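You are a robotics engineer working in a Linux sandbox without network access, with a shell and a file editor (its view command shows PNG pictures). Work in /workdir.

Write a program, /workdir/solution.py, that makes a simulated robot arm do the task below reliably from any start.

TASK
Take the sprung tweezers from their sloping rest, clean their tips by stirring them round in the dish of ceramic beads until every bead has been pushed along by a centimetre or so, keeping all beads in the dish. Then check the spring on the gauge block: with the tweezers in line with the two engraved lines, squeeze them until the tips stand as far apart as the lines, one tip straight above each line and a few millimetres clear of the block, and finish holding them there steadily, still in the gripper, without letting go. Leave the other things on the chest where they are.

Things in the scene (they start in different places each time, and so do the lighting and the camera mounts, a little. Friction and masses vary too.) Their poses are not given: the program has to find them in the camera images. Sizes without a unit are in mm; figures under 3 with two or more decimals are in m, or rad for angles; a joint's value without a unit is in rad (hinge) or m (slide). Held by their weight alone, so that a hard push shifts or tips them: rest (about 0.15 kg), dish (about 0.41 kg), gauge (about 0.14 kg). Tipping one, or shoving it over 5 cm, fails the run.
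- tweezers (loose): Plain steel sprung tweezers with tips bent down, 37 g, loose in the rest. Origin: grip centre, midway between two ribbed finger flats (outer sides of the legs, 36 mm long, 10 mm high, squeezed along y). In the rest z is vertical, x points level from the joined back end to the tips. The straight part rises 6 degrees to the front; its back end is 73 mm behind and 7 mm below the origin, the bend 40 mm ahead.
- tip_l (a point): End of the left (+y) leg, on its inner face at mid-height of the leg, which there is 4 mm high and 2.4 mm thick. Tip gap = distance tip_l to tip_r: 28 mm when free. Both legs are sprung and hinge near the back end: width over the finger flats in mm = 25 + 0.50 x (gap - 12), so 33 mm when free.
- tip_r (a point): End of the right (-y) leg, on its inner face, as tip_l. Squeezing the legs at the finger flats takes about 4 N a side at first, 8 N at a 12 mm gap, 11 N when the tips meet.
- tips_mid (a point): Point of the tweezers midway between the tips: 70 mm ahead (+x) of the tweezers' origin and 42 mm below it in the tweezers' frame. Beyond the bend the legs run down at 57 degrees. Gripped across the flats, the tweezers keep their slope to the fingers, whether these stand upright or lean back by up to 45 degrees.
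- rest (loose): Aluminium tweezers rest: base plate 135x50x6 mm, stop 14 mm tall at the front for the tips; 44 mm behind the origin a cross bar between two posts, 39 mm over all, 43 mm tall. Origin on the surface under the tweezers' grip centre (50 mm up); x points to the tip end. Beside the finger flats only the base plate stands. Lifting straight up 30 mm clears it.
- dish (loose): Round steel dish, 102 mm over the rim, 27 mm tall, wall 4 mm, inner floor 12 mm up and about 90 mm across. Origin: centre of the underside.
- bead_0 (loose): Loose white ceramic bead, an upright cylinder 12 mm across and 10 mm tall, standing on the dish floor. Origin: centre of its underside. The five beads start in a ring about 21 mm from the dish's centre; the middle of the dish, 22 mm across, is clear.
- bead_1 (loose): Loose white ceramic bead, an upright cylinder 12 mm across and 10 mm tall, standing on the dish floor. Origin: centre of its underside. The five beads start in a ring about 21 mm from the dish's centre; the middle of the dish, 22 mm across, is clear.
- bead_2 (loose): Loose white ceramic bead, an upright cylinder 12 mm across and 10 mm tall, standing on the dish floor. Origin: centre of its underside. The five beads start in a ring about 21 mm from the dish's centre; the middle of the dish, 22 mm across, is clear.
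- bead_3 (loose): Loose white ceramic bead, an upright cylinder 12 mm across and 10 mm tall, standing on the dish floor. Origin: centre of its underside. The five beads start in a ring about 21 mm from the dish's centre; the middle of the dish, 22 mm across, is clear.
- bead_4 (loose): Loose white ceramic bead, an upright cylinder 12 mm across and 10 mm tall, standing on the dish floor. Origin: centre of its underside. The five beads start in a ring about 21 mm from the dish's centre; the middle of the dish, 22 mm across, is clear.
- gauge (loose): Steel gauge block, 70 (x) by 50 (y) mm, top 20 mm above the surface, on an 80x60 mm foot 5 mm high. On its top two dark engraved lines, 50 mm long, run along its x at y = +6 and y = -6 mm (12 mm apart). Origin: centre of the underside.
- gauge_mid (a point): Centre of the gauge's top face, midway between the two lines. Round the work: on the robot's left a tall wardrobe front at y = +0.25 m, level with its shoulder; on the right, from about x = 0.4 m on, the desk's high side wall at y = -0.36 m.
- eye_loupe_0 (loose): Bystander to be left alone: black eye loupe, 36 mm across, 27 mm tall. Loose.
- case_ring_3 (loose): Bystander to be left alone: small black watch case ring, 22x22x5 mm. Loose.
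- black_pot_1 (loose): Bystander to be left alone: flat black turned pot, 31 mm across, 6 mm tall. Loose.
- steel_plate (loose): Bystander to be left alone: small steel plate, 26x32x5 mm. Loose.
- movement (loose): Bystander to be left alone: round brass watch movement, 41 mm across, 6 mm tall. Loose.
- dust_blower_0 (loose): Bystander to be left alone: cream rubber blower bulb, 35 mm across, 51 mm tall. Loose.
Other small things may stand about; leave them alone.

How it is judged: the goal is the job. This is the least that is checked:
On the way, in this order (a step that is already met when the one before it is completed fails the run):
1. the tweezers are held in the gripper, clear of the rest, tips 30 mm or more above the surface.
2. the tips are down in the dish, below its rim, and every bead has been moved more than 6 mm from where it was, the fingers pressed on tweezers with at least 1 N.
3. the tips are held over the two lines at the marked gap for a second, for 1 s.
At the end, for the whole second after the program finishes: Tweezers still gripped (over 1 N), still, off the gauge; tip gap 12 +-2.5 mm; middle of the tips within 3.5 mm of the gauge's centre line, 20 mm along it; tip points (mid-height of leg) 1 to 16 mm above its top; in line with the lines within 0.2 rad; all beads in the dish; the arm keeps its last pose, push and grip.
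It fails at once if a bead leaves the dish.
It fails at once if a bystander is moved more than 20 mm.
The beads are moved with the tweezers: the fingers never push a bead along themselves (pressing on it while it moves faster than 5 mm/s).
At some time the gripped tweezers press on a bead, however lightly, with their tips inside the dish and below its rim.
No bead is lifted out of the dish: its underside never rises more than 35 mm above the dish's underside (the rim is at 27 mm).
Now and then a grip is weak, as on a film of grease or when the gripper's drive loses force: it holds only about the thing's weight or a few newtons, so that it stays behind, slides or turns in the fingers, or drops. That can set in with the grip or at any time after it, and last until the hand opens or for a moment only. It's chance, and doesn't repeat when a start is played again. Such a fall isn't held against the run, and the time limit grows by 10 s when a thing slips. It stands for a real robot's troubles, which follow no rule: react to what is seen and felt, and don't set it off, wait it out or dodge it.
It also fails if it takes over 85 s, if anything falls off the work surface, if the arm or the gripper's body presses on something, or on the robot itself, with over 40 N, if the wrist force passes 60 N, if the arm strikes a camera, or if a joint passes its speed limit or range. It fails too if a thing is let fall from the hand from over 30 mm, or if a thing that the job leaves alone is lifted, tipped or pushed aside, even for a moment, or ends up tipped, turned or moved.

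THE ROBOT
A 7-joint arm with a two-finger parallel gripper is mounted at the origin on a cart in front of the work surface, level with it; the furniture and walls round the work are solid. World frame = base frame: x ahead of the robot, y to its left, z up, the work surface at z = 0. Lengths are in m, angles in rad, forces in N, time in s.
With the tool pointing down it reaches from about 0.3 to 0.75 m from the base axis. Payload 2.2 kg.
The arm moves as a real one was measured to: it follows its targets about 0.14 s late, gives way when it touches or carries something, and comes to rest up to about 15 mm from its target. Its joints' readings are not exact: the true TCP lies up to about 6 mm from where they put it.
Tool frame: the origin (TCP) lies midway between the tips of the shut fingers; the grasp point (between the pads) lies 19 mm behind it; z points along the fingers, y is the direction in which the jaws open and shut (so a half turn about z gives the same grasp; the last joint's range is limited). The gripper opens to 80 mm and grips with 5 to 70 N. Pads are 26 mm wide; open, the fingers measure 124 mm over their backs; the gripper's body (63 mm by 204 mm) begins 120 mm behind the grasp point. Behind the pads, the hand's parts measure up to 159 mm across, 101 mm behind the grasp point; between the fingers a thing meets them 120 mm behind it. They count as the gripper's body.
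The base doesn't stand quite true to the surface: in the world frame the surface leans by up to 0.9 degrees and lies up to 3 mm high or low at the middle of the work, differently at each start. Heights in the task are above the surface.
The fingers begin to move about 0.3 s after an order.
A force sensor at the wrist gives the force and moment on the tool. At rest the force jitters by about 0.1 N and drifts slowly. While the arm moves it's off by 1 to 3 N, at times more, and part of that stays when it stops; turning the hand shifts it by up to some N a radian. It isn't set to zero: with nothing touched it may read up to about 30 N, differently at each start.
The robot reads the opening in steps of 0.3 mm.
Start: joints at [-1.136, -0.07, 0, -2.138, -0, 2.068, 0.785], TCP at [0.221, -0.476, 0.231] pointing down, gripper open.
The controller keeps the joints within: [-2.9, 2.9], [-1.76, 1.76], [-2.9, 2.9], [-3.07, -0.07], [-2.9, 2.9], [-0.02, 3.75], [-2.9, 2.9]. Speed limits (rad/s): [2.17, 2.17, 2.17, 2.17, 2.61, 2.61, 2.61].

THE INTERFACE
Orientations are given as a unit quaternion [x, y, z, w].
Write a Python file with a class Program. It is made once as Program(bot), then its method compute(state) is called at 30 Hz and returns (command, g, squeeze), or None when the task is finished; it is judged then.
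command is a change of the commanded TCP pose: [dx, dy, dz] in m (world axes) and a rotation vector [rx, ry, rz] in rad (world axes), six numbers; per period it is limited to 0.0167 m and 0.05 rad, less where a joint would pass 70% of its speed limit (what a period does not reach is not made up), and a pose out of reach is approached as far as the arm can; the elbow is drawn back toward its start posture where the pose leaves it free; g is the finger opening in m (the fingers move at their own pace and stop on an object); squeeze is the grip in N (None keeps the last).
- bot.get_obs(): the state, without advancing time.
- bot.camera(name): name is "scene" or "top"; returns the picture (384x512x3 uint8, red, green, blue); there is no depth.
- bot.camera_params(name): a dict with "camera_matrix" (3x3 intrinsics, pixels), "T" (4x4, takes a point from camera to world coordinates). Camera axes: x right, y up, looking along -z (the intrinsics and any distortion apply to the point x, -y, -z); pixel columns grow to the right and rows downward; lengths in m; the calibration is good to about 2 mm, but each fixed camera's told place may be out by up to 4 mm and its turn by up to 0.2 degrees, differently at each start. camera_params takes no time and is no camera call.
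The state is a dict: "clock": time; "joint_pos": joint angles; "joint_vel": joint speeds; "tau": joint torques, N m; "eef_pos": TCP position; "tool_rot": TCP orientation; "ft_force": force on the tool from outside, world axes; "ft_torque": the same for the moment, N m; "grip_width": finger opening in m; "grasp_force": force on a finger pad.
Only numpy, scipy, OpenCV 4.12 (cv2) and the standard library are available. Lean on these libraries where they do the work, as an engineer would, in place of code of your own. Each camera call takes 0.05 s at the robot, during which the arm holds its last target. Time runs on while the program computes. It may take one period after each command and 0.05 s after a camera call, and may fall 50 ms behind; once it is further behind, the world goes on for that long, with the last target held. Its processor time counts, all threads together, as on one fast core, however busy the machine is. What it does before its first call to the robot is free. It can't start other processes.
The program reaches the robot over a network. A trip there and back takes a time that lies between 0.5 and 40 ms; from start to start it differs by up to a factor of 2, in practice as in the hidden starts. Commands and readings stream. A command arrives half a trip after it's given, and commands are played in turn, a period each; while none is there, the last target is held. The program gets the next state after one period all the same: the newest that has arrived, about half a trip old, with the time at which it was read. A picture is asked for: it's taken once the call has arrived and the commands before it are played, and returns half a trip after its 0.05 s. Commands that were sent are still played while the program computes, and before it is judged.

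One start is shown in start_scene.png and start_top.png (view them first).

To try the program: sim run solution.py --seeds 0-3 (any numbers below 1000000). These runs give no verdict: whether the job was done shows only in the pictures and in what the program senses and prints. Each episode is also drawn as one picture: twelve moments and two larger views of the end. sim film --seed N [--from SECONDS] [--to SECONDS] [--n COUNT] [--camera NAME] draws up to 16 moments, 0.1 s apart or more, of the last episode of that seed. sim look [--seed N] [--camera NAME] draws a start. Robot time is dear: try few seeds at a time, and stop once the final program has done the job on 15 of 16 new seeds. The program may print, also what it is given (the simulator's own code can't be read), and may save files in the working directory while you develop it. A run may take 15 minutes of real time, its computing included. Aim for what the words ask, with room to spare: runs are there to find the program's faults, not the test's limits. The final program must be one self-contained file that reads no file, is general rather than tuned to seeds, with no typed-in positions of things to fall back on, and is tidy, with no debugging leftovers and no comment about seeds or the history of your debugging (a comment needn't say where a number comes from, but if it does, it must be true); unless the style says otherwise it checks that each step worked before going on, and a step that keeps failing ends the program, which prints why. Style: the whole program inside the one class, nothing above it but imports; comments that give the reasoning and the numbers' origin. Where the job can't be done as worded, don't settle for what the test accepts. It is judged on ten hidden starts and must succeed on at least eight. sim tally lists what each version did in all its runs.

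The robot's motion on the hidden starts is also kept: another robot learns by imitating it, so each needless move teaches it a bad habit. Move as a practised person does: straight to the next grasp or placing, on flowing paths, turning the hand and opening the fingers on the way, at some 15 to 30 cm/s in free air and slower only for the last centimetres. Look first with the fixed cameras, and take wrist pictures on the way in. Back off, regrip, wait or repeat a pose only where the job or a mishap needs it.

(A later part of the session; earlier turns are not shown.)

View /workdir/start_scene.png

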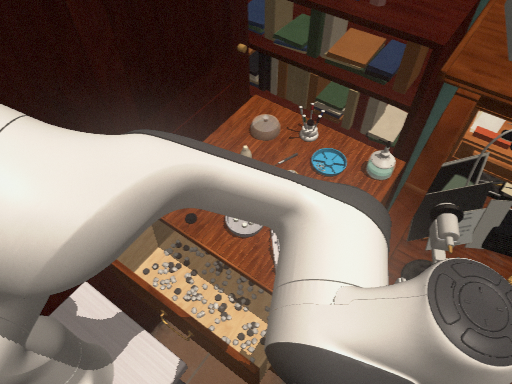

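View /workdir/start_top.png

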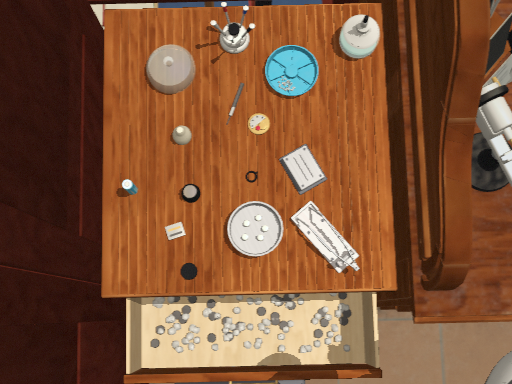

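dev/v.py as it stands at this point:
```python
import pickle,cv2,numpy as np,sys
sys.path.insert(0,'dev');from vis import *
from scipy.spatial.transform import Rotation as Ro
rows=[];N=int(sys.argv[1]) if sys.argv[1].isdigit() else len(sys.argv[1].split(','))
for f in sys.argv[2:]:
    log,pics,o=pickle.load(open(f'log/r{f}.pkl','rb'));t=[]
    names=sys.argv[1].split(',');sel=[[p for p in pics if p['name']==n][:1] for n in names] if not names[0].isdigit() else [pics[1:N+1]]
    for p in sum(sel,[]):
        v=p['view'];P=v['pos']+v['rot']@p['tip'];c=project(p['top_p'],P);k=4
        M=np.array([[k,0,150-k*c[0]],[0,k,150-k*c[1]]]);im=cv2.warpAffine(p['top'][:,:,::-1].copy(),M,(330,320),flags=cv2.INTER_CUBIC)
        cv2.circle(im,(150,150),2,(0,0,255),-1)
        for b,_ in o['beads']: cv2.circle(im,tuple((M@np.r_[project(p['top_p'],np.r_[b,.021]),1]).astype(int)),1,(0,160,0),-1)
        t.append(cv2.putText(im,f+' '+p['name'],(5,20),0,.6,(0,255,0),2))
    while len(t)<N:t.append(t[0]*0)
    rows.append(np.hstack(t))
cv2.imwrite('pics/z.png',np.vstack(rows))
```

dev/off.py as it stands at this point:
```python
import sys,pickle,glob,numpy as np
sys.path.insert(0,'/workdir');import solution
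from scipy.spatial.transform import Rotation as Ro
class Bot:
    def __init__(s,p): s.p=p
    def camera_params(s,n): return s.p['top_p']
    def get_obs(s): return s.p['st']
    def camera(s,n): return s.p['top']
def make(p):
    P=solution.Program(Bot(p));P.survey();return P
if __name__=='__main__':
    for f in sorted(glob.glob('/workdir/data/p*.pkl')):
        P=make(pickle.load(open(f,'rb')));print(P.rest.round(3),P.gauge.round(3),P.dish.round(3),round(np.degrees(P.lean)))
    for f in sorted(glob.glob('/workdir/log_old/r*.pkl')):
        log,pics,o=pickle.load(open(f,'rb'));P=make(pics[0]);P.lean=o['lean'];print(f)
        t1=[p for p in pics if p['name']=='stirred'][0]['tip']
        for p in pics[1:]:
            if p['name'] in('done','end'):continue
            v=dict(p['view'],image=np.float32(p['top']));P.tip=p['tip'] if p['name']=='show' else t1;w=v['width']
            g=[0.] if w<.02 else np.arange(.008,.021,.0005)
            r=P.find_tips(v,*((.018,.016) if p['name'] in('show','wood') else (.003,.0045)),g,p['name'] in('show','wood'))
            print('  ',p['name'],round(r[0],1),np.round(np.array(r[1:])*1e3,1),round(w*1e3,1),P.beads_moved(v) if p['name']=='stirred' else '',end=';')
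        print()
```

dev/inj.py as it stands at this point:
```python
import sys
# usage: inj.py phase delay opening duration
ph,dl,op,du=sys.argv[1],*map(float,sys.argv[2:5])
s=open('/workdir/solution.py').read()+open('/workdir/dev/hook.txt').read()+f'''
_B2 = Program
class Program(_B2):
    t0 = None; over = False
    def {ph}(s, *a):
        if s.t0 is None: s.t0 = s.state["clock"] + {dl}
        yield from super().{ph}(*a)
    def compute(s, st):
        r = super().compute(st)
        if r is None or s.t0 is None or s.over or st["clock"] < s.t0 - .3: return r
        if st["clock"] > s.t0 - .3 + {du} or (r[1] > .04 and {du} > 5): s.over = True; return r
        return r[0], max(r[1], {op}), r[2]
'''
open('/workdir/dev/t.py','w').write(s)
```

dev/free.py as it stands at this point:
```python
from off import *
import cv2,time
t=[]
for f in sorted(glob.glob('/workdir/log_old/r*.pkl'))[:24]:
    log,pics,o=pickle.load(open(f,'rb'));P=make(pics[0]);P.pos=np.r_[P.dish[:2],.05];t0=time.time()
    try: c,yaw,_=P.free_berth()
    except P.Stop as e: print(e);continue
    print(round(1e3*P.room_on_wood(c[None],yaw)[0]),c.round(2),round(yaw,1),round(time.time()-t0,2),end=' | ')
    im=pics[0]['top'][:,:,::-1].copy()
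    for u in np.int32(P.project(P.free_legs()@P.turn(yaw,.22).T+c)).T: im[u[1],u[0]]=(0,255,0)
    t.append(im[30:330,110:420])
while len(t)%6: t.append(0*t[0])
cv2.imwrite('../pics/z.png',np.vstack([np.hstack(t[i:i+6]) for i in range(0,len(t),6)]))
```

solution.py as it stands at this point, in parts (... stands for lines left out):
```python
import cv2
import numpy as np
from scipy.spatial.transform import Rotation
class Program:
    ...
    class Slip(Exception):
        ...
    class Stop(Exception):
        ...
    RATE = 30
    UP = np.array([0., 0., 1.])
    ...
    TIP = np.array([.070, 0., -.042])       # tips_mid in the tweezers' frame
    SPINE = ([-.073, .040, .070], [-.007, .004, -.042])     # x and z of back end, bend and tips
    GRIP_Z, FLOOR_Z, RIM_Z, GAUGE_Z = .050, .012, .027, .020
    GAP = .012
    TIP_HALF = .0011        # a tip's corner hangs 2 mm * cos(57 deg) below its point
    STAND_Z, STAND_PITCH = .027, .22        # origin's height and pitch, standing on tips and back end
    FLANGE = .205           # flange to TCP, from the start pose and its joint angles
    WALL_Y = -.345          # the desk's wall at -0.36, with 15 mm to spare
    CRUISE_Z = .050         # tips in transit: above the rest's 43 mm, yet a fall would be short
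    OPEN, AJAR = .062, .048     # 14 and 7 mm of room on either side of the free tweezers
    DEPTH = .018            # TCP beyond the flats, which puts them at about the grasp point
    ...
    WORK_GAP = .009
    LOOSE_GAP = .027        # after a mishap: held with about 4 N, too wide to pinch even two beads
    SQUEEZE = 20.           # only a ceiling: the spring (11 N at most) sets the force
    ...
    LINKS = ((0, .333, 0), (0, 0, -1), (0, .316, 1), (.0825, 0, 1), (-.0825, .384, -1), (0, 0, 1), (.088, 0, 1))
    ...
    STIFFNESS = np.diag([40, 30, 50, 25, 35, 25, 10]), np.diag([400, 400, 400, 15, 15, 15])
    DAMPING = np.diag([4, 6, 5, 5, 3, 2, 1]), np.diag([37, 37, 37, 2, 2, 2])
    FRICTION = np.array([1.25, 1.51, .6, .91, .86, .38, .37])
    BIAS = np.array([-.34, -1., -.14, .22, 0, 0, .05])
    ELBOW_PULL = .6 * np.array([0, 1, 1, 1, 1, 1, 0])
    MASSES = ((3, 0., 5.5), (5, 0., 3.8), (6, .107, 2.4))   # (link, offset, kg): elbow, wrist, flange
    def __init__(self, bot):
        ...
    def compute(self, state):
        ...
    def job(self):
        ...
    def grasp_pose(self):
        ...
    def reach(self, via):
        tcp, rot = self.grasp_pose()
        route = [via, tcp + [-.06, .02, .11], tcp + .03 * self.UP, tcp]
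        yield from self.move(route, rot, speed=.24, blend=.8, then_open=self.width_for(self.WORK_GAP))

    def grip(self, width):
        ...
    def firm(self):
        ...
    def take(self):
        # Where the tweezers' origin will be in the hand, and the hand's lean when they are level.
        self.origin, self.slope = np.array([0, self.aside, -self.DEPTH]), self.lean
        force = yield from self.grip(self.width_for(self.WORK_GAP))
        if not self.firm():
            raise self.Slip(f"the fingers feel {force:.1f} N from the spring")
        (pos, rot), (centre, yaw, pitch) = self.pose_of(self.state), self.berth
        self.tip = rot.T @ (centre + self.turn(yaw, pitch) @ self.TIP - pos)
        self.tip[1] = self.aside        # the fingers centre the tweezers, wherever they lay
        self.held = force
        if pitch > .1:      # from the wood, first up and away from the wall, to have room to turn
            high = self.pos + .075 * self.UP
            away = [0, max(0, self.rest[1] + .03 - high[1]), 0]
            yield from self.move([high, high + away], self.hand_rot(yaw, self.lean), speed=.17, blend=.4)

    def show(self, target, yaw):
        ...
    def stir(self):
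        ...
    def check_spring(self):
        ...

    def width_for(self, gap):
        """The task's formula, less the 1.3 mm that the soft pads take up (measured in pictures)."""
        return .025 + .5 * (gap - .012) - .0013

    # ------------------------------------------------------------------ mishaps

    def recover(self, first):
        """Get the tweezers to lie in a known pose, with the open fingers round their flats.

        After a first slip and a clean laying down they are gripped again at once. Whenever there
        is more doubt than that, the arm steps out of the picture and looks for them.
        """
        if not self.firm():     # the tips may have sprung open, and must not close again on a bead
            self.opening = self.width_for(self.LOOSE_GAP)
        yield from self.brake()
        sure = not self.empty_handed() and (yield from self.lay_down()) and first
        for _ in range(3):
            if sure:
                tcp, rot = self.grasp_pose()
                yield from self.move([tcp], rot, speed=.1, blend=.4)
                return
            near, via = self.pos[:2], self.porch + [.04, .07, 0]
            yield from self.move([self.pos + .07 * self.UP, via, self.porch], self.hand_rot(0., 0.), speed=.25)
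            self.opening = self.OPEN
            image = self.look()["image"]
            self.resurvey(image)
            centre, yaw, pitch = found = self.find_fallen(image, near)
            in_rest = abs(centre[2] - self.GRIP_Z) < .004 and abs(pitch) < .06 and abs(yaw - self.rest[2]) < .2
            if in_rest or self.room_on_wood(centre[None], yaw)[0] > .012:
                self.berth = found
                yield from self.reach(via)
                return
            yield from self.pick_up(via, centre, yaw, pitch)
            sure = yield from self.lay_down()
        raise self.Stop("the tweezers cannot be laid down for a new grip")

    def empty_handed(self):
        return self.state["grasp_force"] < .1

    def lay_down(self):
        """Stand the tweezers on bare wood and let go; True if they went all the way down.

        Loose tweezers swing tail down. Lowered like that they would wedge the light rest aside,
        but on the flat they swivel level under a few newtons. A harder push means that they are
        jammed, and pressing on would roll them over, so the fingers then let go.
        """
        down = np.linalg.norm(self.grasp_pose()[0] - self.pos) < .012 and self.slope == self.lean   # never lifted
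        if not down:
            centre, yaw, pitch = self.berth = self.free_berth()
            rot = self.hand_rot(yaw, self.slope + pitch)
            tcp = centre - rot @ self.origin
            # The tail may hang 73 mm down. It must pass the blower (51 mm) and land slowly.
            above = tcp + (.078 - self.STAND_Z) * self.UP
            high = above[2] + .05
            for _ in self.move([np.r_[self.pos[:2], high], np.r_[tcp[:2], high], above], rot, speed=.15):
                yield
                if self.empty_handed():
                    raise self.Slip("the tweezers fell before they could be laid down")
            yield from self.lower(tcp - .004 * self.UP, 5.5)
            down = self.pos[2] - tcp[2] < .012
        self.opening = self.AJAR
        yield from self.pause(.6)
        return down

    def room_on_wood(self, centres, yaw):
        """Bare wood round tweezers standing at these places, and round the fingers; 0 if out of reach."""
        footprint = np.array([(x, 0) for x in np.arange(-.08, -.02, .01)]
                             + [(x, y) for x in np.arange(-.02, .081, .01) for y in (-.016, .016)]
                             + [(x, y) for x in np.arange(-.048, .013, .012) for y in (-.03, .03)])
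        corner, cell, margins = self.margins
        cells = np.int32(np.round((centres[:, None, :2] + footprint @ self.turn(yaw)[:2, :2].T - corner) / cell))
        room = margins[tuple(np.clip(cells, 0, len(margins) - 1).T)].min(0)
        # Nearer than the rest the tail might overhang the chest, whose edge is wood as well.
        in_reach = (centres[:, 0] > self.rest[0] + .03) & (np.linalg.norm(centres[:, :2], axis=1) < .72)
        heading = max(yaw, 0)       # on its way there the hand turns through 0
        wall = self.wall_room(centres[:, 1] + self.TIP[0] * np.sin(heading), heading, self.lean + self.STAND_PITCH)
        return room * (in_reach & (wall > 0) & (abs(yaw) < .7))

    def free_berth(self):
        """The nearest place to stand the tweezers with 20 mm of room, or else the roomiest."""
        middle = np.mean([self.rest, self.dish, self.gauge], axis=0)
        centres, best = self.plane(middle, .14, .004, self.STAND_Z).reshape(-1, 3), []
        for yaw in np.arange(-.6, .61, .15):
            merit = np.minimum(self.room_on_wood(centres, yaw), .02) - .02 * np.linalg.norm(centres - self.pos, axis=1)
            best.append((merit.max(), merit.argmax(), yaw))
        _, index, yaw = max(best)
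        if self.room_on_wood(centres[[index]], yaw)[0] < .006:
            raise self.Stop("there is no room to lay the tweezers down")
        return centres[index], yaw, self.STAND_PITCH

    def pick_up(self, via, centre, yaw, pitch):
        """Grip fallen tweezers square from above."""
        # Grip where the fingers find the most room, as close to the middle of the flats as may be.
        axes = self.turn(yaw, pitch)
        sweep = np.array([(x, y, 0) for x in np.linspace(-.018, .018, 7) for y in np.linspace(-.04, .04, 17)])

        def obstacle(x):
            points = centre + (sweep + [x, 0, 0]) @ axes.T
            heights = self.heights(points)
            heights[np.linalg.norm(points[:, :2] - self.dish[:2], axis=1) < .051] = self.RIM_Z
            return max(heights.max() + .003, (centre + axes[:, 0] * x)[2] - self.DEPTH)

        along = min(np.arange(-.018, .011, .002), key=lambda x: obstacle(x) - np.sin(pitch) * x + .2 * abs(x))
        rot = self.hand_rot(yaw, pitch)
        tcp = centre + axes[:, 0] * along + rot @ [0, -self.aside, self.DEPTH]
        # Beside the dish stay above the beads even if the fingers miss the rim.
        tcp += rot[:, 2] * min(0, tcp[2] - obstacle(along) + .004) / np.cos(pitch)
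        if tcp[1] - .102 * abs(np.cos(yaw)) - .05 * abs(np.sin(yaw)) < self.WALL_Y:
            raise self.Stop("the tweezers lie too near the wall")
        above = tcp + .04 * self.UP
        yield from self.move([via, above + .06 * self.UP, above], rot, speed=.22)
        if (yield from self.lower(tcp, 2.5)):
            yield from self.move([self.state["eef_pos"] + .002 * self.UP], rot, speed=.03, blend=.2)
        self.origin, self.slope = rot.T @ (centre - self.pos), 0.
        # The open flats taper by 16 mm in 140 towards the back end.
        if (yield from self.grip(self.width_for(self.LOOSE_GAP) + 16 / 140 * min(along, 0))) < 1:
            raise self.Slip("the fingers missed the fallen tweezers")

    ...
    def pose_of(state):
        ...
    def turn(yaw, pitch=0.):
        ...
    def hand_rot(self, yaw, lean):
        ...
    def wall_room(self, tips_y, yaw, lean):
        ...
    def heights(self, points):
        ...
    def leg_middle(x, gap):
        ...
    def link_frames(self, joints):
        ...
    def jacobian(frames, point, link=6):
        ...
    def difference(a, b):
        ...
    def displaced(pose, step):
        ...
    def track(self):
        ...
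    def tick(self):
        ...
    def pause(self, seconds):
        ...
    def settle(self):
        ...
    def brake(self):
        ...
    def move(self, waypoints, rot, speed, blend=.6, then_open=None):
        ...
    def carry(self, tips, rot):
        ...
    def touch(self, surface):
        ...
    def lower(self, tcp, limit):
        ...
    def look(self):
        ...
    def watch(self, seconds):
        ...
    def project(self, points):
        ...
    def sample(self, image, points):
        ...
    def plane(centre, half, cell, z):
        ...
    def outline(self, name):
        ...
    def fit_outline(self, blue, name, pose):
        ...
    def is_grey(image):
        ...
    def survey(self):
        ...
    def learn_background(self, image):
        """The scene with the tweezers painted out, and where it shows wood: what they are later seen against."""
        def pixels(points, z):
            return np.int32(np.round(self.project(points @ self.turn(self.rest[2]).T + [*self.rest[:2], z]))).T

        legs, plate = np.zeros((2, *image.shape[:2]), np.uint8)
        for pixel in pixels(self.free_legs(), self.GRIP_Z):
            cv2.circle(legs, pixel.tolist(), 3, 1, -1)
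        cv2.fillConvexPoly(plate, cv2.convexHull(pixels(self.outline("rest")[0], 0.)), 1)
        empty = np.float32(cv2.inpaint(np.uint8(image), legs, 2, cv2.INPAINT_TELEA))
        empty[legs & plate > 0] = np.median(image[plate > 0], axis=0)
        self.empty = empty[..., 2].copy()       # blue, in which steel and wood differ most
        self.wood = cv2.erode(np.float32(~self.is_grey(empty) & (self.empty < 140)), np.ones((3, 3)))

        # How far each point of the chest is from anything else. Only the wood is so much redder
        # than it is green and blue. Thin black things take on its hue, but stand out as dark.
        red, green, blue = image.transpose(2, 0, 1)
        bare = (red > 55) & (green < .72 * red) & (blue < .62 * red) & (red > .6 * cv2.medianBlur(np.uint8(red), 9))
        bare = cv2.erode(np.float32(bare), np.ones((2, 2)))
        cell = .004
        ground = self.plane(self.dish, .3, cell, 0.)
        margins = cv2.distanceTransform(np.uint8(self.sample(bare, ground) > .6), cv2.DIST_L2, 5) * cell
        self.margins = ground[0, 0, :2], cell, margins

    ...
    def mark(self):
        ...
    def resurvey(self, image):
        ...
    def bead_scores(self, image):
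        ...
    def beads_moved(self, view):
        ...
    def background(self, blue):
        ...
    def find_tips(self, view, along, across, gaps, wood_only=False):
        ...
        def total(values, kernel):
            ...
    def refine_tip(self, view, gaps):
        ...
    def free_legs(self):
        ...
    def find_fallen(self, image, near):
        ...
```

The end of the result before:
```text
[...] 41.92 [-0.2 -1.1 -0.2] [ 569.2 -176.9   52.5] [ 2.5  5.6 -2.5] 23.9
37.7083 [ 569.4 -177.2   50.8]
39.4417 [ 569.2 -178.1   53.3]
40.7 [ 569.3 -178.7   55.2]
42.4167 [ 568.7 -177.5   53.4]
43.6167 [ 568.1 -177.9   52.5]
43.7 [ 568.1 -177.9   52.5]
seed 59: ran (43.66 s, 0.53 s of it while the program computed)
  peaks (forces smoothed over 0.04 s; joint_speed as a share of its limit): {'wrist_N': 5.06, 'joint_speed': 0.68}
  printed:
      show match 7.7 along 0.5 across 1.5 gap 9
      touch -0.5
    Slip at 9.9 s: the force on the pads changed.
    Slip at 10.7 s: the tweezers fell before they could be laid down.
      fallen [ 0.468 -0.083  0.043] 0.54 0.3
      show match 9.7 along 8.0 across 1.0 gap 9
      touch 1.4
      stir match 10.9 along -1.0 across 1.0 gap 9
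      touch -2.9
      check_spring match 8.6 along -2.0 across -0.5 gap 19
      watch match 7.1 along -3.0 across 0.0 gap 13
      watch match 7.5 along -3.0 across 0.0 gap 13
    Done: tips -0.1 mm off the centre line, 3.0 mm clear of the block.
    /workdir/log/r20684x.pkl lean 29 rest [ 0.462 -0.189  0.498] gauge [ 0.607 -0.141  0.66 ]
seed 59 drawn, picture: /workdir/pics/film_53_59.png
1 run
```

```bash
cd /workdir; python3 dev/v.py recover,show,stir,end 20684x 25103; sim tally | tail -7
```

View /workdir/pics/film_53_59.png

```text
version 22, dev/t.py: 1 runs, on seeds 54; peak wrist force 9 N, highest fall 0 mm, largest shift of a thing to be left alone 0 mm
version 23, dev/t.py: 1 runs, on seeds 57; peak wrist force 2 N, highest fall 5 mm, largest shift of a thing to be left alone 0 mm
version 24, dev/t.py: 1 runs, on seeds 58; peak wrist force 4 N, highest fall 12 mm, largest shift of a thing to be left alone 0 mm
version 25, dev/t.py: 1 runs, on seeds 59; peak wrist force 10 N, highest fall 1 mm, largest shift of a thing to be left alone 0 mm
version 26, dev/t.py: 1 runs, on seeds 60; peak wrist force 1 N, highest fall 0 mm, largest shift of a thing to be left alone 0 mm
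version 27, dev/t.py: 1 runs, on seeds 59; peak wrist force 5 N, highest fall 6 mm, largest shift of a thing to be left alone 0 mm
The program as it stands hasn't run.
```

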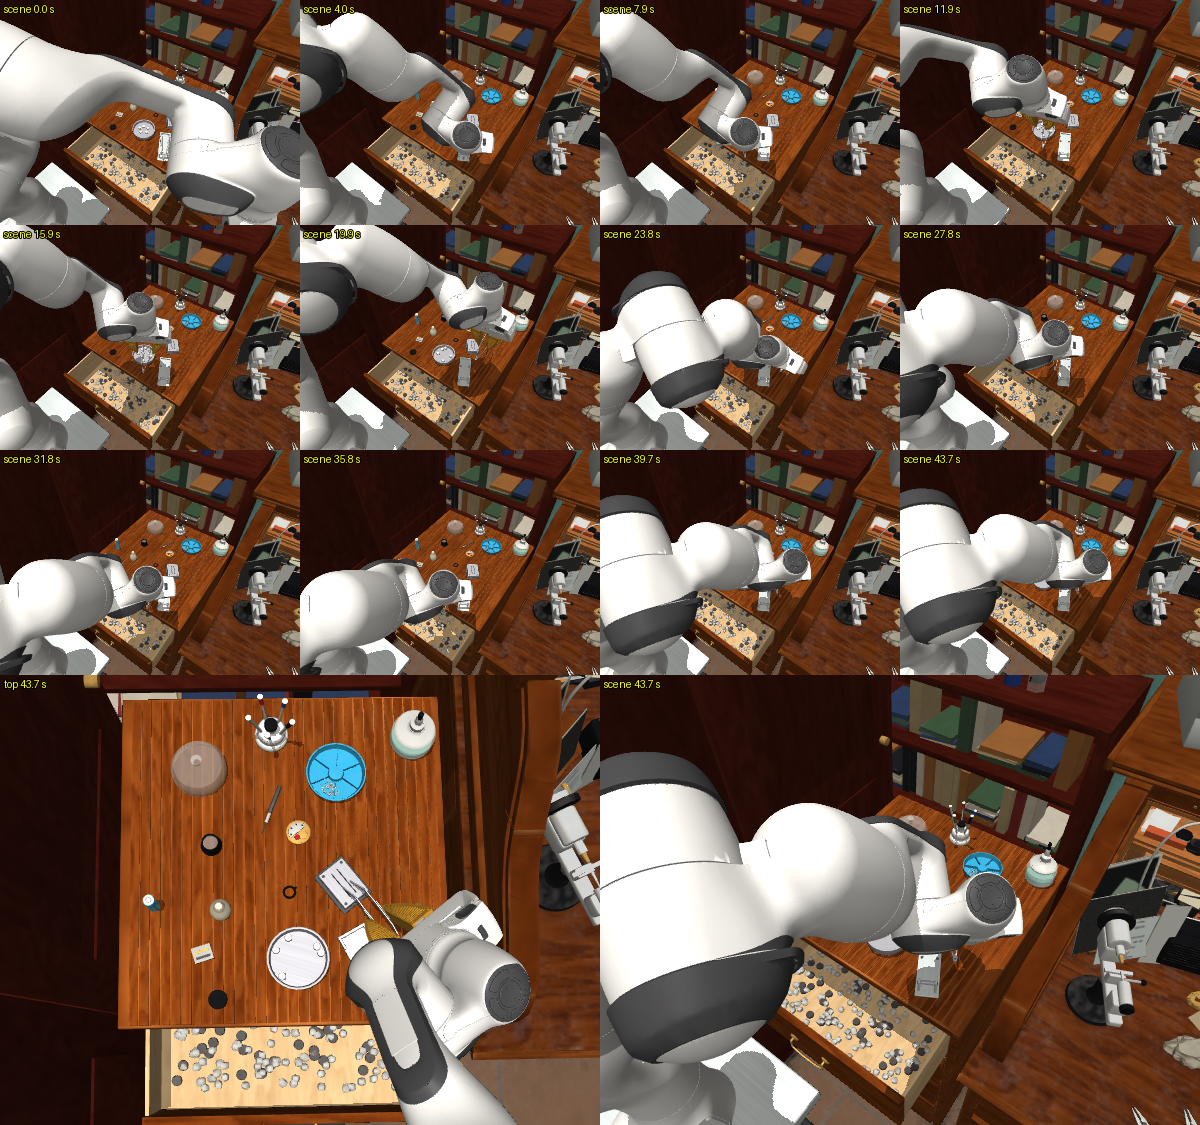

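```bash
cd /workdir/dev; python3 - <<'EOF'
from off import *
for f in sorted(glob.glob('/workdir/log/r*.pkl')):
    log,pics,o=pickle.load(open(f,'rb'));P=solution.Program(Bot(pics[0]))
    c=pics[-1]['scene_p']['T'][:3,3];d=[]
    for l in log[::3]:
        fr=P.link_frames(l['joint_pos'])[:,:3,3]
        pts=np.vstack([np.linspace(fr[i],fr[i+1],8) for i in range(6)])
        d.append((np.linalg.norm(pts-c,axis=1).min(),l['clock']))
    q=np.array([l['joint_pos'] for l in log])
    print(f[-12:],c.round(2),'min',np.round(min(d),2),'q end',q[-1].round(2),'q3 range',q[:,2].min().round(2),q[:,2].max().round(2), round(log[-1]['clock']))
log,pics,o=pickle.load(open('/workdir/log/r20684x.pkl','rb'))
for l in log[::45]: print(round(l['clock'],1),np.round(l['joint_pos'],2),P.link_frames(l['joint_pos'])[3,:3,3].round(2))
EOF
```

```text
g/r13152.pkl [ 0.05 -0.41  0.85] min [0.31 0.  ] q end [-0.31 -0.04  0.04 -2.72  1.3   2.75 -1.28] q3 range -0.25 0.2 36
g/r20684.pkl [ 0.02 -0.42  0.84] min [0.31 0.22] q end [-1.42  0.47  0.94 -2.33  0.25  2.79 -0.66] q3 range -0.22 2.23 49
/r20684x.pkl [ 0.02 -0.42  0.84] min [0.31 0.  ] q end [-1.42  0.47  0.94 -2.34  0.25  2.79 -0.67] q3 range -0.22 1.66 40
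g/r25103.pkl [ 0.06 -0.41  0.87] min [0.32 0.25] q end [-1.04  0.34  0.65 -2.32  0.67  2.81 -0.81] q3 range -0.27 0.95 42
g/r36805.pkl [ 0.07 -0.41  0.88] min [0.33 0.22] q end [-0.54  0.34  0.17 -2.21  0.79  2.7  -0.85] q3 range -0.18 0.17 36
g/r44913.pkl [ 0.05 -0.4   0.85] min [0.31 0.27] q end [-0.26 -0.02  0.1  -2.7   0.98  2.88 -0.77] q3 range -0.09 0.25 20
g/r63883.pkl [ 0.05 -0.41  0.87] min [0.33 0.  ] q end [-0.54  0.28  0.07 -2.27  0.89  2.61 -1.09] q3 range -0.18 0.07 21
g/r75007.pkl [ 0.05 -0.41  0.86] min [0.32 0.  ] q end [-0.4   0.53  0.05 -1.86  0.19  2.1  -1.86] q3 range -0.2 0.08 35
/r75007x.pkl [ 0.05 -0.41  0.86] min [0.32 0.21] q end [-0.5   0.11 -0.03 -2.52  1.07  2.63 -1.27] q3 range -0.2 0.0 9
r75007xx.pkl [ 0.05 -0.41  0.86] min [0.32 0.22] q end [-0.52  0.37  0.11 -2.16  0.85  2.6  -1.03] q3 range -0.2 0.11 25
g/r77035.pkl [ 0.04 -0.4   0.84] min [0.3 0. ] q end [-0.37 -0.02  0.08 -2.68  0.82  2.77 -0.89] q3 range -0.05 0.22 29
g/r82023.pkl [ 0.05 -0.41  0.83] min [0.3  0.25] q end [-0.87 -0.55 -0.   -2.59 -0.    2.05 -0.08] q3 range -0.16 0.08 11
0.0 [-1.14 -0.07  0.   -2.14 -0.    2.07  0.78] [ 0.03 -0.05  0.65]
1.6 [-0.8  -0.66 -0.08 -2.8   0.26  2.29  0.01] [-0.09  0.09  0.63]
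3.1 [-0.29  0.15 -0.19 -2.52  1.22  2.68 -1.3 ] [ 0.12 -0.05  0.63]
4.6 [-0.36  0.01 -0.05 -2.58  1.07  2.68 -1.11] [ 0.08 -0.03  0.65]
6.2 [-0.33 -0.03 -0.03 -2.7   1.18  2.68 -1.3 ] [ 0.07 -0.03  0.65]
7.7 [-0.33 -0.02 -0.03 -2.71  1.23  2.69 -1.36] [ 0.07 -0.03  0.65]
9.2 [-0.35 -0.02 -0.05 -2.71  1.2   2.67 -1.38] [ 0.07 -0.03  0.65]
10.7 [-0.31 -0.1   0.03 -2.72  1.23  2.73 -1.18] [ 0.05 -0.01  0.66]
12.2 [-0.72 -0.64  0.14 -2.73  0.27  2.19 -0.12] [-0.09  0.09  0.64]
14.2 [-0.78 -0.64  0.05 -2.67  0.1   2.07 -0.12] [-0.08  0.09  0.64]
15.7 [-0.32 -0.05  0.12 -2.62  0.55  2.74 -0.43] [ 0.07 -0.01  0.65]
17.2 [-0.27  0.1   0.1  -2.61  0.74  2.87 -0.62] [ 0.11 -0.02  0.64]
18.7 [-0.27 -0.08  0.08 -2.64  0.46  2.75 -0.22] [ 0.06 -0.01  0.65]
20.2 [-0.37  0.26 -0.04 -2.13  0.21  2.59  0.17] [ 0.15 -0.06  0.62]
21.7 [-0.41  0.41  0.01 -2.13  0.21  2.73  0.2 ] [ 0.18 -0.08  0.59]
23.2 [-0.45  0.46  0.05 -2.13  0.21  2.8   0.19] [ 0.19 -0.09  0.58]
24.7 [-1.36  0.74  0.87 -2.44  0.15  3.51 -0.17] [ 0.11 -0.23  0.53]
26.2 [-1.01  0.23  0.71 -2.47  0.15  3.1   0.29] [ 0.12 -0.08  0.63]
27.7 [-1.95  0.38  1.48 -2.66  0.09  2.93 -0.38] [ 0.03 -0.15  0.62]
29.2 [-2.05  0.45  1.47 -2.81 -0.07  3.   -0.43] [ 0.01 -0.17  0.61]
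30.7 [-2.    0.47  1.42 -2.76 -0.14  2.98 -0.37] [ 0.01 -0.17  0.61]
32.2 [-1.96  0.49  1.39 -2.74 -0.17  2.98 -0.33] [ 0.01 -0.18  0.61]
33.7 [-2.1   0.5   1.43 -2.77 -0.25  2.95 -0.36] [-0.01 -0.18  0.6 ]
35.2 [-2.2   0.5   1.52 -2.87 -0.27  2.99 -0.32] [-0.02 -0.17  0.61]
36.8 [-1.96  0.53  1.39 -2.55 -0.23  2.79 -0.31] [ 0.01 -0.19  0.6 ]
38.3 [-1.53  0.58  1.02 -2.34 -0.05  2.81 -0.45] [ 0.08 -0.21  0.57]
39.9 [-1.46  0.5   0.97 -2.34  0.18  2.8  -0.62] [ 0.09 -0.18  0.59]
```

```bash
cd /workdir/dev; python3 - <<'EOF'
from off import *
for f,a,b in (('20684x',23,28),('25103',26,33)):
  log,pics,o=pickle.load(open(f'/workdir/log/r{f}.pkl','rb'))
  for l in log[::6]:
    if a<l['clock']<b: print(round(l['clock'],1),(np.array(l['eef_pos'])*1e3).round(0),(l['err'][:3]*1e3).round(0),l['err'][3:].round(2),np.round(l['joint_pos'],1),round(l['grip_width']*1e3),np.round(l['ft_force']))
  print()
log,pics,o=pickle.load(open(f'/workdir/log/r75007xx.pkl','rb'))
for l in log[150:400:15]: print(round(l['clock'],1),np.round(l['joint_pos'],1),(l['err'][:3]*1e3).round(0))
EOF
```

```text
23.1 [ 587. -240.    7.] [ 1. -0.  1.] [-0. -0.  0.] [-0.4  0.5  0.  -2.1  0.2  2.8  0.2] 48 [-2.  2. -4.]
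23.3 [ 590. -239.    8.] [-3. -2.  0.] [-0.01  0.    0.  ] [-0.5  0.5  0.1 -2.2  0.3  2.9  0.1] 48 [-1.  2. -4.]
23.5 [ 582. -238.    8.] [ 5. -3.  1.] [-0.   -0.04 -0.  ] [-0.7  0.4  0.4 -2.3  0.5  3.1 -0.1] 48 [-2.  2. -5.]
23.7 [ 577. -238.   10.] [10. -2.  1.] [ 0.01 -0.1  -0.01] [-1.   0.5  0.6 -2.4  0.5  3.2 -0.2] 48 [-2.  3. -4.]
23.9 [ 579. -240.    9.] [ 7. -1.  4.] [ 0.01 -0.11 -0.01] [-1.2  0.6  0.8 -2.4  0.4  3.4 -0.3] 48 [-2.  2. -4.]
24.1 [ 579. -242.    9.] [6. 1. 5.] [-0.   -0.04 -0.  ] [-1.4  0.7  0.9 -2.4  0.3  3.5 -0.3] 48 [-2.  3. -3.]
24.3 [ 584. -241.   13.] [2. 0. 1.] [-0.01 -0.03 -0.  ] [-1.4  0.7  0.9 -2.4  0.2  3.5 -0.2] 48 [-2.  3. -4.]
24.5 [ 584. -242.   11.] [2. 1. 2.] [-0.01 -0.03 -0.  ] [-1.4  0.7  0.9 -2.4  0.2  3.5 -0.2] 37 [-2.  2. -4.]
24.7 [ 585. -241.   11.] [1. 1. 2.] [-0.01 -0.02 -0.  ] [-1.4  0.7  0.9 -2.4  0.2  3.5 -0.2] 23 [-2.  3. -3.]
24.9 [ 585. -242.   13.] [1. 2. 2.] [-0.01 -0.02  0.  ] [-1.3  0.7  0.9 -2.4  0.1  3.5 -0.1] 22 [-3.  2. -6.]
25.1 [ 587. -240.   35.] [-1. -0. -3.] [-0.   -0.03 -0.01] [-1.3  0.6  0.8 -2.4  0.1  3.4 -0.1] 22 [-1.  3. -5.]
25.3 [ 584. -241.   70.] [ 1.  1. -5.] [ 0.   -0.04 -0.  ] [-1.3  0.4  0.9 -2.4  0.1  3.3  0. ] 22 [-1.  2. -4.]
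25.5 [ 582. -228.   89.] [ 4. -2. -2.] [ 0.   -0.04 -0.  ] [-1.3  0.3  0.9 -2.4  0.1  3.2  0.1] 22 [-2.  2. -4.]
25.7 [ 583. -196.   87.] [ 2. -3.  2.] [ 0.   -0.04 -0.  ] [-1.2  0.3  0.8 -2.5  0.1  3.1  0.2] 22 [-2.  2. -6.]
25.9 [ 585. -166.   88.] [ 1. -3.  0.] [ 0.   -0.03  0.  ] [-1.   0.2  0.7 -2.5  0.1  3.1  0.3] 22 [-2.  3. -4.]
26.1 [ 585. -160.   89.] [ 1.  1. -0.] [ 0.   -0.03  0.  ] [-1.   0.2  0.7 -2.5  0.1  3.1  0.3] 22 [-2.  2. -5.]
26.3 [ 584. -160.   87.] [1. 1. 0.] [ 0.   -0.03  0.  ] [-1.   0.2  0.7 -2.5  0.2  3.1  0.3] 22 [-2.  3. -3.]
26.5 [ 579. -156.   78.] [ 1. -1.  1.] [ 0.01 -0.03  0.  ] [-1.1  0.3  0.8 -2.5  0.2  3.1  0.2] 22 [-1.  3. -4.]
26.7 [ 561. -156.   70.] [-4.  5.  3.] [ 0.02 -0.04  0.05] [-1.3  0.3  1.  -2.5  0.2  3.1 -0. ] 22 [-2.  2. -5.]
26.9 [ 539. -149.   69.] [-11.   6.   3.] [ 0.02 -0.04  0.07] [-1.5  0.3  1.1 -2.5  0.2  3.  -0.2] 22 [-3.  2. -5.]
27.1 [ 510. -141.   69.] [-9.  5.  4.] [ 0.03 -0.05  0.05] [-1.7  0.3  1.3 -2.6  0.1  3.  -0.3] 22 [-2.  2. -5.]
27.3 [ 487. -138.   70.] [4. 5. 3.] [ 0.03 -0.04  0.01] [-1.9  0.4  1.5 -2.6  0.1  2.9 -0.4] 22 [-3.  2. -5.]
27.5 [ 486. -137.   71.] [3. 4. 1.] [ 0.03 -0.03  0.  ] [-1.9  0.4  1.5 -2.7  0.1  2.9 -0.4] 22 [-2.  2. -5.]
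27.7 [ 485. -135.   71.] [2. 3. 1.] [ 0.03 -0.03  0.  ] [-1.9  0.4  1.5 -2.7  0.1  2.9 -0.4] 22 [-1.  3. -5.]
27.9 [ 467. -127.   68.] [3. 2. 5.] [ 0.04 -0.04  0.  ] [-2.   0.4  1.6 -2.7  0.1  2.9 -0.4] 22 [-2.  1. -4.]

26.2 [ 578. -226.  106.] [0. 1. 1.] [-0.  0.  0.] [-0.4  0.2  0.  -2.2  0.3  2.6  0.1] 22 [ 4.  4. -1.]
26.4 [ 581. -235.   85.] [ 1. -0.  2.] [-0. -0.  0.] [-0.4  0.3 -0.  -2.2  0.2  2.6  0.2] 22 [ 3.  5. -1.]
26.6 [ 582. -235.   64.] [ 0. -0.  2.] [-0. -0.  0.] [-0.4  0.3 -0.  -2.2  0.2  2.7  0.2] 22 [ 3.  6. -3.]
26.8 [ 581. -235.   60.] [0. 0. 1.] [-0. -0. -0.] [-0.4  0.3 -0.  -2.2  0.2  2.7  0.2] 22 [ 2.  5. -3.]
27.0 [ 581. -236.   58.] [ 1.  0. -0.] [-0. -0. -0.] [-0.4  0.3 -0.  -2.2  0.2  2.7  0.2] 22 [ 3.  5. -2.]
27.2 [ 581. -236.   50.] [0. 0. 1.] [ 0. -0. -0.] [-0.4  0.4 -0.  -2.2  0.2  2.7  0.2] 22 [ 3.  5. -2.]
27.4 [ 582. -235.   43.] [-0. -1.  1.] [-0.  0.  0.] [-0.4  0.4  0.  -2.2  0.2  2.7  0.2] 22 [ 2.  5. -2.]
27.6 [ 581. -235.   37.] [0. 0. 0.] [-0. -0.  0.] [-0.4  0.4  0.  -2.2  0.2  2.7  0.2] 22 [ 3.  5. -2.]
27.8 [ 581. -235.   30.] [0. 0. 1.] [ 0. -0. -0.] [-0.4  0.4  0.  -2.2  0.2  2.7  0.2] 22 [ 2.  5. -2.]
28.0 [ 581. -235.   23.] [ 0. -1.  0.] [ 0. -0.  0.] [-0.4  0.4  0.  -2.2  0.2  2.8  0.2] 22 [ 3.  6. -2.]
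28.2 [ 581. -235.   16.] [ 0. -0.  0.] [-0.  0.  0.] [-0.4  0.4  0.  -2.2  0.2  2.8  0.2] 22 [ 3.  5. -2.]
28.4 [ 581. -236.    9.] [0. 0. 0.] [ 0. -0. -0.] [-0.4  0.4  0.  -2.2  0.2  2.8  0.2] 22 [ 2.  5. -2.]
28.6 [ 583. -236.    8.] [-1.  1. -3.] [ 0.  0. -0.] [-0.4  0.4  0.  -2.2  0.2  2.8  0.2] 22 [ 3.  5. -0.]
28.8 [ 583. -236.    8.] [-1.  1. -3.] [ 0.  0. -0.] [-0.4  0.4  0.  -2.2  0.2  2.8  0.2] 22 [ 3.  5. -0.]
29.0 [ 582. -236.    7.] [-1.  1. -2.] [ 0.  0. -0.] [-0.4  0.4  0.  -2.2  0.2  2.8  0.2] 38 [ 2.  5. -2.]
29.2 [ 582. -235.    5.] [-0. -0.  1.] [ 0. -0. -0.] [-0.4  0.5  0.  -2.2  0.2  2.8  0.2] 48 [ 3.  5. -1.]
29.4 [ 587. -233.    6.] [-4. -2.  0.] [-0.01 -0.    0.  ] [-0.5  0.4  0.1 -2.2  0.3  2.9  0.1] 48 [ 3.  6. -1.]
29.6 [ 578. -232.    8.] [ 7. -3.  1.] [-0.   -0.05 -0.01] [-0.8  0.4  0.4 -2.3  0.5  3.1 -0.1] 48 [ 2.  6. -2.]
29.8 [ 577. -233.    9.] [11. -2.  2.] [ 0.01 -0.11 -0.01] [-1.   0.5  0.7 -2.4  0.5  3.3 -0.2] 48 [ 2.  5. -1.]
30.0 [ 582. -235.    8.] [ 7. -0.  5.] [ 0.01 -0.11 -0.01] [-1.2  0.6  0.8 -2.4  0.4  3.4 -0.3] 48 [ 2.  5. -2.]
30.2 [ 584. -236.    8.] [6. 1. 5.] [-0.   -0.05 -0.  ] [-1.4  0.8  0.9 -2.4  0.3  3.5 -0.3] 48 [ 2.  6. -3.]
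30.4 [ 588. -235.   12.] [ 2. -0.  2.] [-0.01 -0.03 -0.  ] [-1.4  0.8  0.9 -2.4  0.2  3.5 -0.2] 48 [ 2.  5. -1.]
30.6 [ 588. -235.   10.] [2. 0. 4.] [-0.01 -0.03 -0.  ] [-1.4  0.8  0.9 -2.4  0.2  3.5 -0.2] 39 [ 2.  5. -2.]
30.8 [ 589. -235.   10.] [ 1. -0.  4.] [-0.01 -0.03 -0.  ] [-1.4  0.8  0.9 -2.4  0.1  3.5 -0.1] 23 [ 3.  5. -2.]
31.0 [ 589. -236.   12.] [1. 1. 3.] [-0.01 -0.03  0.  ] [-1.3  0.7  0.8 -2.4  0.1  3.5 -0.1] 22 [ 2.  5. -3.]
31.2 [ 590. -236.   33.] [-1.  1.  0.] [-0.01 -0.03 -0.01] [-1.3  0.6  0.8 -2.4  0.1  3.4 -0. ] 22 [ 2.  6. -3.]
31.4 [ 590. -235.   72.] [-0.  0. -5.] [ 0.   -0.04 -0.01] [-1.3  0.5  0.9 -2.4  0.1  3.3  0.1] 22 [ 1.  5. -1.]
31.6 [ 587. -222.   90.] [ 3. -1. -2.] [ 0.   -0.04 -0.  ] [-1.3  0.4  0.9 -2.4  0.1  3.2  0.1] 22 [ 3.  4. -1.]
31.8 [ 587. -188.   86.] [ 3. -2.  3.] [-0.   -0.04 -0.  ] [-1.2  0.3  0.8 -2.5  0.1  3.1  0.2] 22 [ 3.  5. -3.]
32.0 [ 589. -159.   89.] [ 0. -2. -0.] [ 0.   -0.03 -0.  ] [-1.   0.2  0.7 -2.5  0.1  3.1  0.3] 22 [ 3.  6. -2.]
32.2 [ 589. -155.   89.] [ 1.  1. -0.] [-0.   -0.03  0.  ] [-1.   0.2  0.7 -2.5  0.1  3.1  0.3] 22 [ 3.  5. -2.]
32.4 [ 589. -155.   88.] [ 1.  0. -1.] [ 0.   -0.03  0.  ] [-1.   0.2  0.7 -2.5  0.1  3.1  0.3] 22 [ 3.  5. -1.]
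32.6 [ 587. -153.   77.] [ 4. -3.  2.] [ 0.01 -0.04  0.01] [-1.1  0.3  0.8 -2.5  0.1  3.1  0.2] 22 [ 2.  6. -2.]
32.8 [ 595. -163.   70.] [ 2. -2.  3.] [ 0.02 -0.04 -0.01] [-1.2  0.4  0.9 -2.4  0.1  3.  -0. ] 22 [ 2.  6. -2.]
33.0 [ 606. -179.   70.] [1. 0. 1.] [ 0.02 -0.04 -0.01] [-1.3  0.5  0.9 -2.3  0.   2.9 -0.2] 22 [ 3.  6. -2.]

5.1 [-0.4 -0.  -0.  -2.6  1.1  2.7 -1.1] [1. 1. 1.]
5.6 [-0.4 -0.1 -0.  -2.6  1.1  2.7 -1. ] [-0.  1. -1.]
6.1 [-0.4  0.1 -0.  -2.5  1.4  2.8 -1.1] [-0.  2.  0.]
6.6 [-0.4  0.2 -0.  -2.3  1.6  2.9 -1.2] [0. 0. 2.]
7.1 [-0.4  0.3 -0.  -2.3  2.   2.9 -1.5] [-2.  1. -4.]
7.6 [-0.3  0.3 -0.1 -2.2  2.   2.8 -1.5] [-1. -0. -3.]
8.1 [-0.3  0.4 -0.1 -2.2  2.1  2.8 -1.6] [-0. -0. -1.]
8.6 [-0.3  0.4 -0.1 -2.2  2.1  2.8 -1.6] [-3.  1. -1.]
9.1 [-0.3  0.4 -0.1 -2.2  2.1  2.8 -1.6] [1. 0. 1.]
9.6 [-0.2  0.4 -0.2 -2.2  2.1  2.8 -1.6] [ 1. -0.  1.]
10.1 [-0.2  0.4 -0.2 -2.2  2.1  2.8 -1.6] [ 1. -0.  1.]
10.6 [-0.2  0.3 -0.2 -2.2  1.8  2.9 -1.3] [-1.  1. -1.]
11.1 [-0.1  0.2 -0.1 -2.4  1.2  3.  -0.6] [ 1. -3.  2.]
11.6 [-0.1  0.2 -0.1 -2.4  1.   3.  -0.4] [ 1. -0.  1.]
12.1 [-0.2  0.1 -0.  -2.4  1.1  2.9 -0.8] [-1.  2.  2.]
12.6 [-0.3  0.  -0.1 -2.6  1.1  2.7 -1.1] [ 1. -1.  0.]
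13.2 [-0.3  0.  -0.1 -2.6  1.1  2.7 -1.1] [0. 0. 1.]
```

```bash
cd /workdir; python3 - <<'EOF'
s=open('solution.py').read()
def between(a,b,new):
    global s
    i=s.index(a);j=s.index(b,i);s=s[:i]+new+s[j:]
between("    def recover(self, first):","    def pick_up(",'''    def recover(self, first):
        """Get the tweezers to lie in a known pose, with the open fingers round their flats.

        After a first slip and a clean laying down they are gripped again at once. Whenever there
        is more doubt than that, the arm steps out of the picture and looks for them.
        """
        if not self.firm():     # the tips may have sprung open, and must not close again on a bead
            self.opening = self.width_for(self.LOOSE_GAP)
        yield from self.brake()
        if np.linalg.norm(self.grasp_pose()[0] - self.pos) < .012:      # they have not been lifted yet
            sure = first
            yield from self.release()
        elif self.empty_handed():
            sure = False
        else:
            # Loose tweezers swing tail down. Lowered like that they would wedge the light rest
            # aside, but on the flat wood they swivel level under up to 5 N.
            sure = (yield from self.lay_down(self.free_berth(), 5.5)) and first

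        for _ in range(3):
            if sure:
                yield from self.move([self.grasp_pose()[0]], self.grasp_pose()[1], speed=.1, blend=.4)
                return
            near, via = self.pos[:2], self.porch + [.04, .07, 0]
            self.opening = max(self.opening, self.AJAR)
            yield from self.move([self.pos + .07 * self.UP, via, self.porch], self.hand_rot(0., 0.), speed=.25)
            self.opening = self.OPEN
            image = self.look()["image"]
            self.resurvey(image)
            centre, yaw, pitch = self.find_fallen(image, near)
            if abs(centre[2] - self.GRIP_Z) < .004 and abs(pitch) < .06 and abs(yaw - self.rest[2]) < .2:
                self.berth = centre, yaw, 0.        # they lie in the rest
                yield from self.reach(via)
                return
            yield from self.pick_up(via, centre, yaw, pitch)
            # Back into the rest, 6 mm short so that the tips do not land on its stop.
            centre = np.r_[self.rest[:2], self.GRIP_Z] - .006 * self.turn(self.rest[2])[:, 0]
            sure = yield from self.lay_down((centre, self.rest[2], 0.), 3.)
        raise self.Stop("the tweezers cannot be laid down for a new grip")

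    def empty_handed(self):
        return self.state["grasp_force"] < .1

    def release(self):
        self.opening = self.AJAR
        yield from self.pause(.6)

    def lay_down(self, berth, limit):
        """Set the tweezers down and let go; True if they went all the way down.

        A push over the limit means that they are jammed, and pressing on would roll them over.
        """
        centre, yaw, pitch = self.berth = berth
        rot = self.hand_rot(yaw, self.slope + pitch)
        tcp = centre - rot @ self.origin
        # The tail may hang 73 mm down. It must pass over the blower (51 mm) and land slowly.
        above = tcp + (.078 - centre[2]) * self.UP
        high = above[2] + .05
        for _ in self.move([np.r_[self.pos[:2], high], np.r_[tcp[:2], high], above], rot, speed=.15):
            yield
            if self.empty_handed():
                raise self.Slip("the tweezers fell before they could be laid down")
        yield from self.lower(tcp - .002 * self.UP, limit)
        yield from self.release()
        return self.pos[2] - tcp[2] < .012

    def free_berth(self):
        """The nearest place where tweezers and fingers have 20 mm of bare wood round them, else the roomiest."""
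        footprint = np.array([(x, 0) for x in np.arange(-.08, -.02, .01)]
                             + [(x, y) for x in np.arange(-.02, .081, .01) for y in (-.016, .016)]
                             + [(x, y) for x in np.arange(-.048, .013, .012) for y in (-.03, .03)])
        middle, cell = np.mean([self.rest, self.dish, self.gauge], axis=0), .004
        ground = self.plane(middle, .26, cell, 0.)
        margins = cv2.distanceTransform(np.uint8(self.sample(self.bare, ground) > .6), cv2.DIST_L2, 5) * cell
        centres = self.plane(middle, .14, cell, self.STAND_Z).reshape(-1, 3)
        # Nearer than the rest the tail might overhang the chest, whose edge is wood as well.
        centres = centres[(centres[:, 0] > self.rest[0] + .03) & (np.linalg.norm(centres[:, :2], axis=1) < .72)]
        choices = []
        for yaw in np.arange(0, .61, .15):
            points = centres[:, None, :2] + footprint @ self.turn(yaw)[:2, :2].T
            room = margins[tuple(np.int32(np.round((points - ground[0, 0, :2]) / cell)).T)].min(0)
            room *= self.wall_room(centres[:, 1] + self.TIP[0] * np.sin(yaw), yaw, self.lean + self.STAND_PITCH) > 0
            merit = np.minimum(room, .02) - .02 * np.linalg.norm(centres - self.pos, axis=1)
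            choices.append((merit.max(), room[merit.argmax()], merit.argmax(), yaw))
        _, room, index, yaw = max(choices)
        if room < .006:
            raise self.Stop("there is no room to lay the tweezers down")
        return centres[index], yaw, self.STAND_PITCH

''')
between("        # How far each point of the chest","    @property",'''        # Where nothing at all lies. Only the wood is so much redder than it is green and blue;
        # thin black things take on its hue, but stand out as dark.
        red, green, blue = image.transpose(2, 0, 1)
        bare = (red > 55) & (green < .72 * red) & (blue < .62 * red) & (red > .6 * cv2.medianBlur(np.uint8(red), 9))
        self.bare = cv2.erode(np.float32(bare), np.ones((2, 2)))

''')
s=s.replace('''                yield from self.move([self.grasp_pose()[0]], self.grasp_pose()[1], speed=.1, blend=.4)
''','''                tcp, rot = self.grasp_pose()
                yield from self.move([tcp], rot, speed=.1, blend=.4)
''').replace("self.opening = max(self.opening, self.AJAR)","self.opening = self.AJAR").replace("if pitch > .1:      # from","if pitch:       # from")
open('solution.py','w').write(s)
EOF
cd dev; sed -i 's/print(round(1e3\*P.room_on_wood(c\[None\],yaw)\[0\]),/print(/' free.py; python3 free.py; cd ..; python3 dev/inj.py stir 6 .0345 50; sim run dev/t.py --seeds 61;python3 dev/inj.py check_spring 1.2 .0345 0.4; sim run dev/t.py --seeds 62;  python3 dev/inj.py show 0.3 .036 50; sim run dev/t.py --seeds 63; python3 dev/inj.py stir 6 .0335 0.5; sim run dev/t.py --seeds 64
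```

```text
[0.66 0.01 0.03] 0.4 0.03 | [ 0.57 -0.22  0.03] 0.0 0.03 | [0.65 0.01 0.03] 0.3 0.02 | [ 0.57 -0.23  0.03] 0.0 0.02 | [ 0.58 -0.24  0.03] 0.0 0.02 | [ 0.56 -0.23  0.03] 0.0 0.02 | [ 0.57 -0.24  0.03] 0.0 0.02 | [0.66 0.01 0.03] 0.3 0.02 | [ 0.57 -0.    0.03] 0.0 0.02 | [ 0.58 -0.24  0.03] 0.0 0.02 | [0.66 0.01 0.03] 0.4 0.02 | [ 0.58 -0.23  0.03] 0.0 0.02 | [ 0.57 -0.23  0.03] 0.0 0.02 | [ 0.6  -0.24  0.03] 0.0 0.03 | [ 0.59 -0.23  0.03] 0.0 0.03 | [ 0.68 -0.24  0.03] 0.0 0.03 | [ 0.61 -0.24  0.03] 0.0 0.02 | [ 0.59 -0.24  0.03] 0.0 0.02 | [ 0.58 -0.24  0.03] 0.0 0.02 | [ 0.57 -0.24  0.03] 0.0 0.02 | [ 0.59 -0.23  0.03] 0.0 0.02 | [ 0.58 -0.24  0.03] 0.0 0.02 | seed 61: ran (34.71 s, 0.26 s of it while the program computed)
  peaks (forces smoothed over 0.04 s; joint_speed as a share of its limit): {'wrist_N': 2.0, 'joint_speed': 0.64}
  printed:
      show match 8.3 along -2.5 across 4.5 gap 9
      touch 1.8
    Slip at 9.9 s: the force on the pads changed.
      show match 13.7 along 1.5 across -1.5 gap 9
      touch -2.0
      stir match 8.4 along -1.5 across 0.5 gap 9
      touch -0.0
      check_spring match 4.6 along 1.0 across 1.5 gap 18
      watch match 5.3 along 1.0 across 1.0 gap 12
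      watch match 5.4 along 1.0 across 0.0 gap 12
    Done: tips +1.4 mm off the centre line, 4.7 mm clear of the block.
    /workdir/log/r25065.pkl lean 29 rest [ 0.458 -0.185  0.625] gauge [ 0.614 -0.145  0.628]
seed 61 drawn, picture: /workdir/pics/film_54_61.png
1 run
seed 62: ran (19.31 s, 0.37 s of it while the program computed)
  peaks (forces smoothed over 0.04 s; joint_speed as a share of its limit): {'wrist_N': 1.95, 'joint_speed': 0.59}
  printed:
      show match 10.0 along -1.5 across 5.5 gap 9
      touch -0.7
      stir match 7.2 along 0.0 across 0.0 gap 9
    Slip at 14.7 s: the force on the pads changed.
    Slip at 14.9 s: the tweezers fell before they could be laid down.
    Stopped: the fallen tweezers are not seen standing on their tips anywhere.
    /workdir/log/r7084.pkl lean 30 rest [ 0.463 -0.186  0.463] gauge [ 0.639 -0.158  0.455]
seed 62 drawn, picture: /workdir/pics/film_55_62.png
1 run
seed 63: ran (26.46 s, 0.55 s of it while the program computed)
  peaks (forces smoothed over 0.04 s; joint_speed as a share of its limit): {'wrist_N': 1.81, 'joint_speed': 0.59}
  printed:
    Slip at 4.3 s: the force on the pads changed.
      fallen [ 0.456 -0.179  0.05 ] 0.51 -0.02
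      show match 2.0 along 0.0 across -1.5 gap 9
      touch -0.5
      stir match 3.9 along 1.0 across 0.5 gap 9
      touch 1.4
      check_spring match 5.5 along -2.0 across 2.5 gap 19
      watch match 6.0 along -2.0 across 0.0 gap 13
      watch match 5.8 along -0.5 across 0.0 gap 12
    Done: tips +0.3 mm off the centre line, 5.0 mm clear of the block.
    /workdir/log/r89139.pkl lean 30 rest [ 0.46  -0.186  0.551] gauge [ 0.485 -0.065  0.596]
seed 63 drawn, picture: /workdir/pics/film_56_63.png
1 run
seed 64: ran (37.23 s, 0.42 s of it while the program computed)
  peaks (forces smoothed over 0.04 s; joint_speed as a share of its limit): {'wrist_N': 1.83, 'joint_speed': 0.47}
  printed:
      show match 8.6 along -1.5 across 4.5 gap 9
      touch 0.6
    Slip at 10.0 s: the force on the pads changed.
      show match 13.6 along 0.5 across 0.0 gap 9
      touch 2.4
      stir match 8.3 along -1.0 across -1.0 gap 9
      touch -0.9
      check_spring match 3.8 along 1.0 across 1.5 gap 18
      watch match 3.2 along 0.0 across 1.0 gap 14
      watch match 3.2 along 0.0 across 0.5 gap 14
      watch match 3.7 along 0.5 across 0.0 gap 13
      watch match 3.7 along 0.5 across 0.0 gap 13
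    Done: tips +0.4 mm off the centre line, 4.7 mm clear of the block.
    /workdir/log/r95003.pkl lean 22 rest [ 0.483 -0.189  0.476] gauge [ 0.618 -0.16   0.618]
seed 64 drawn, picture: /workdir/pics/film_57_64.png
1 run
```

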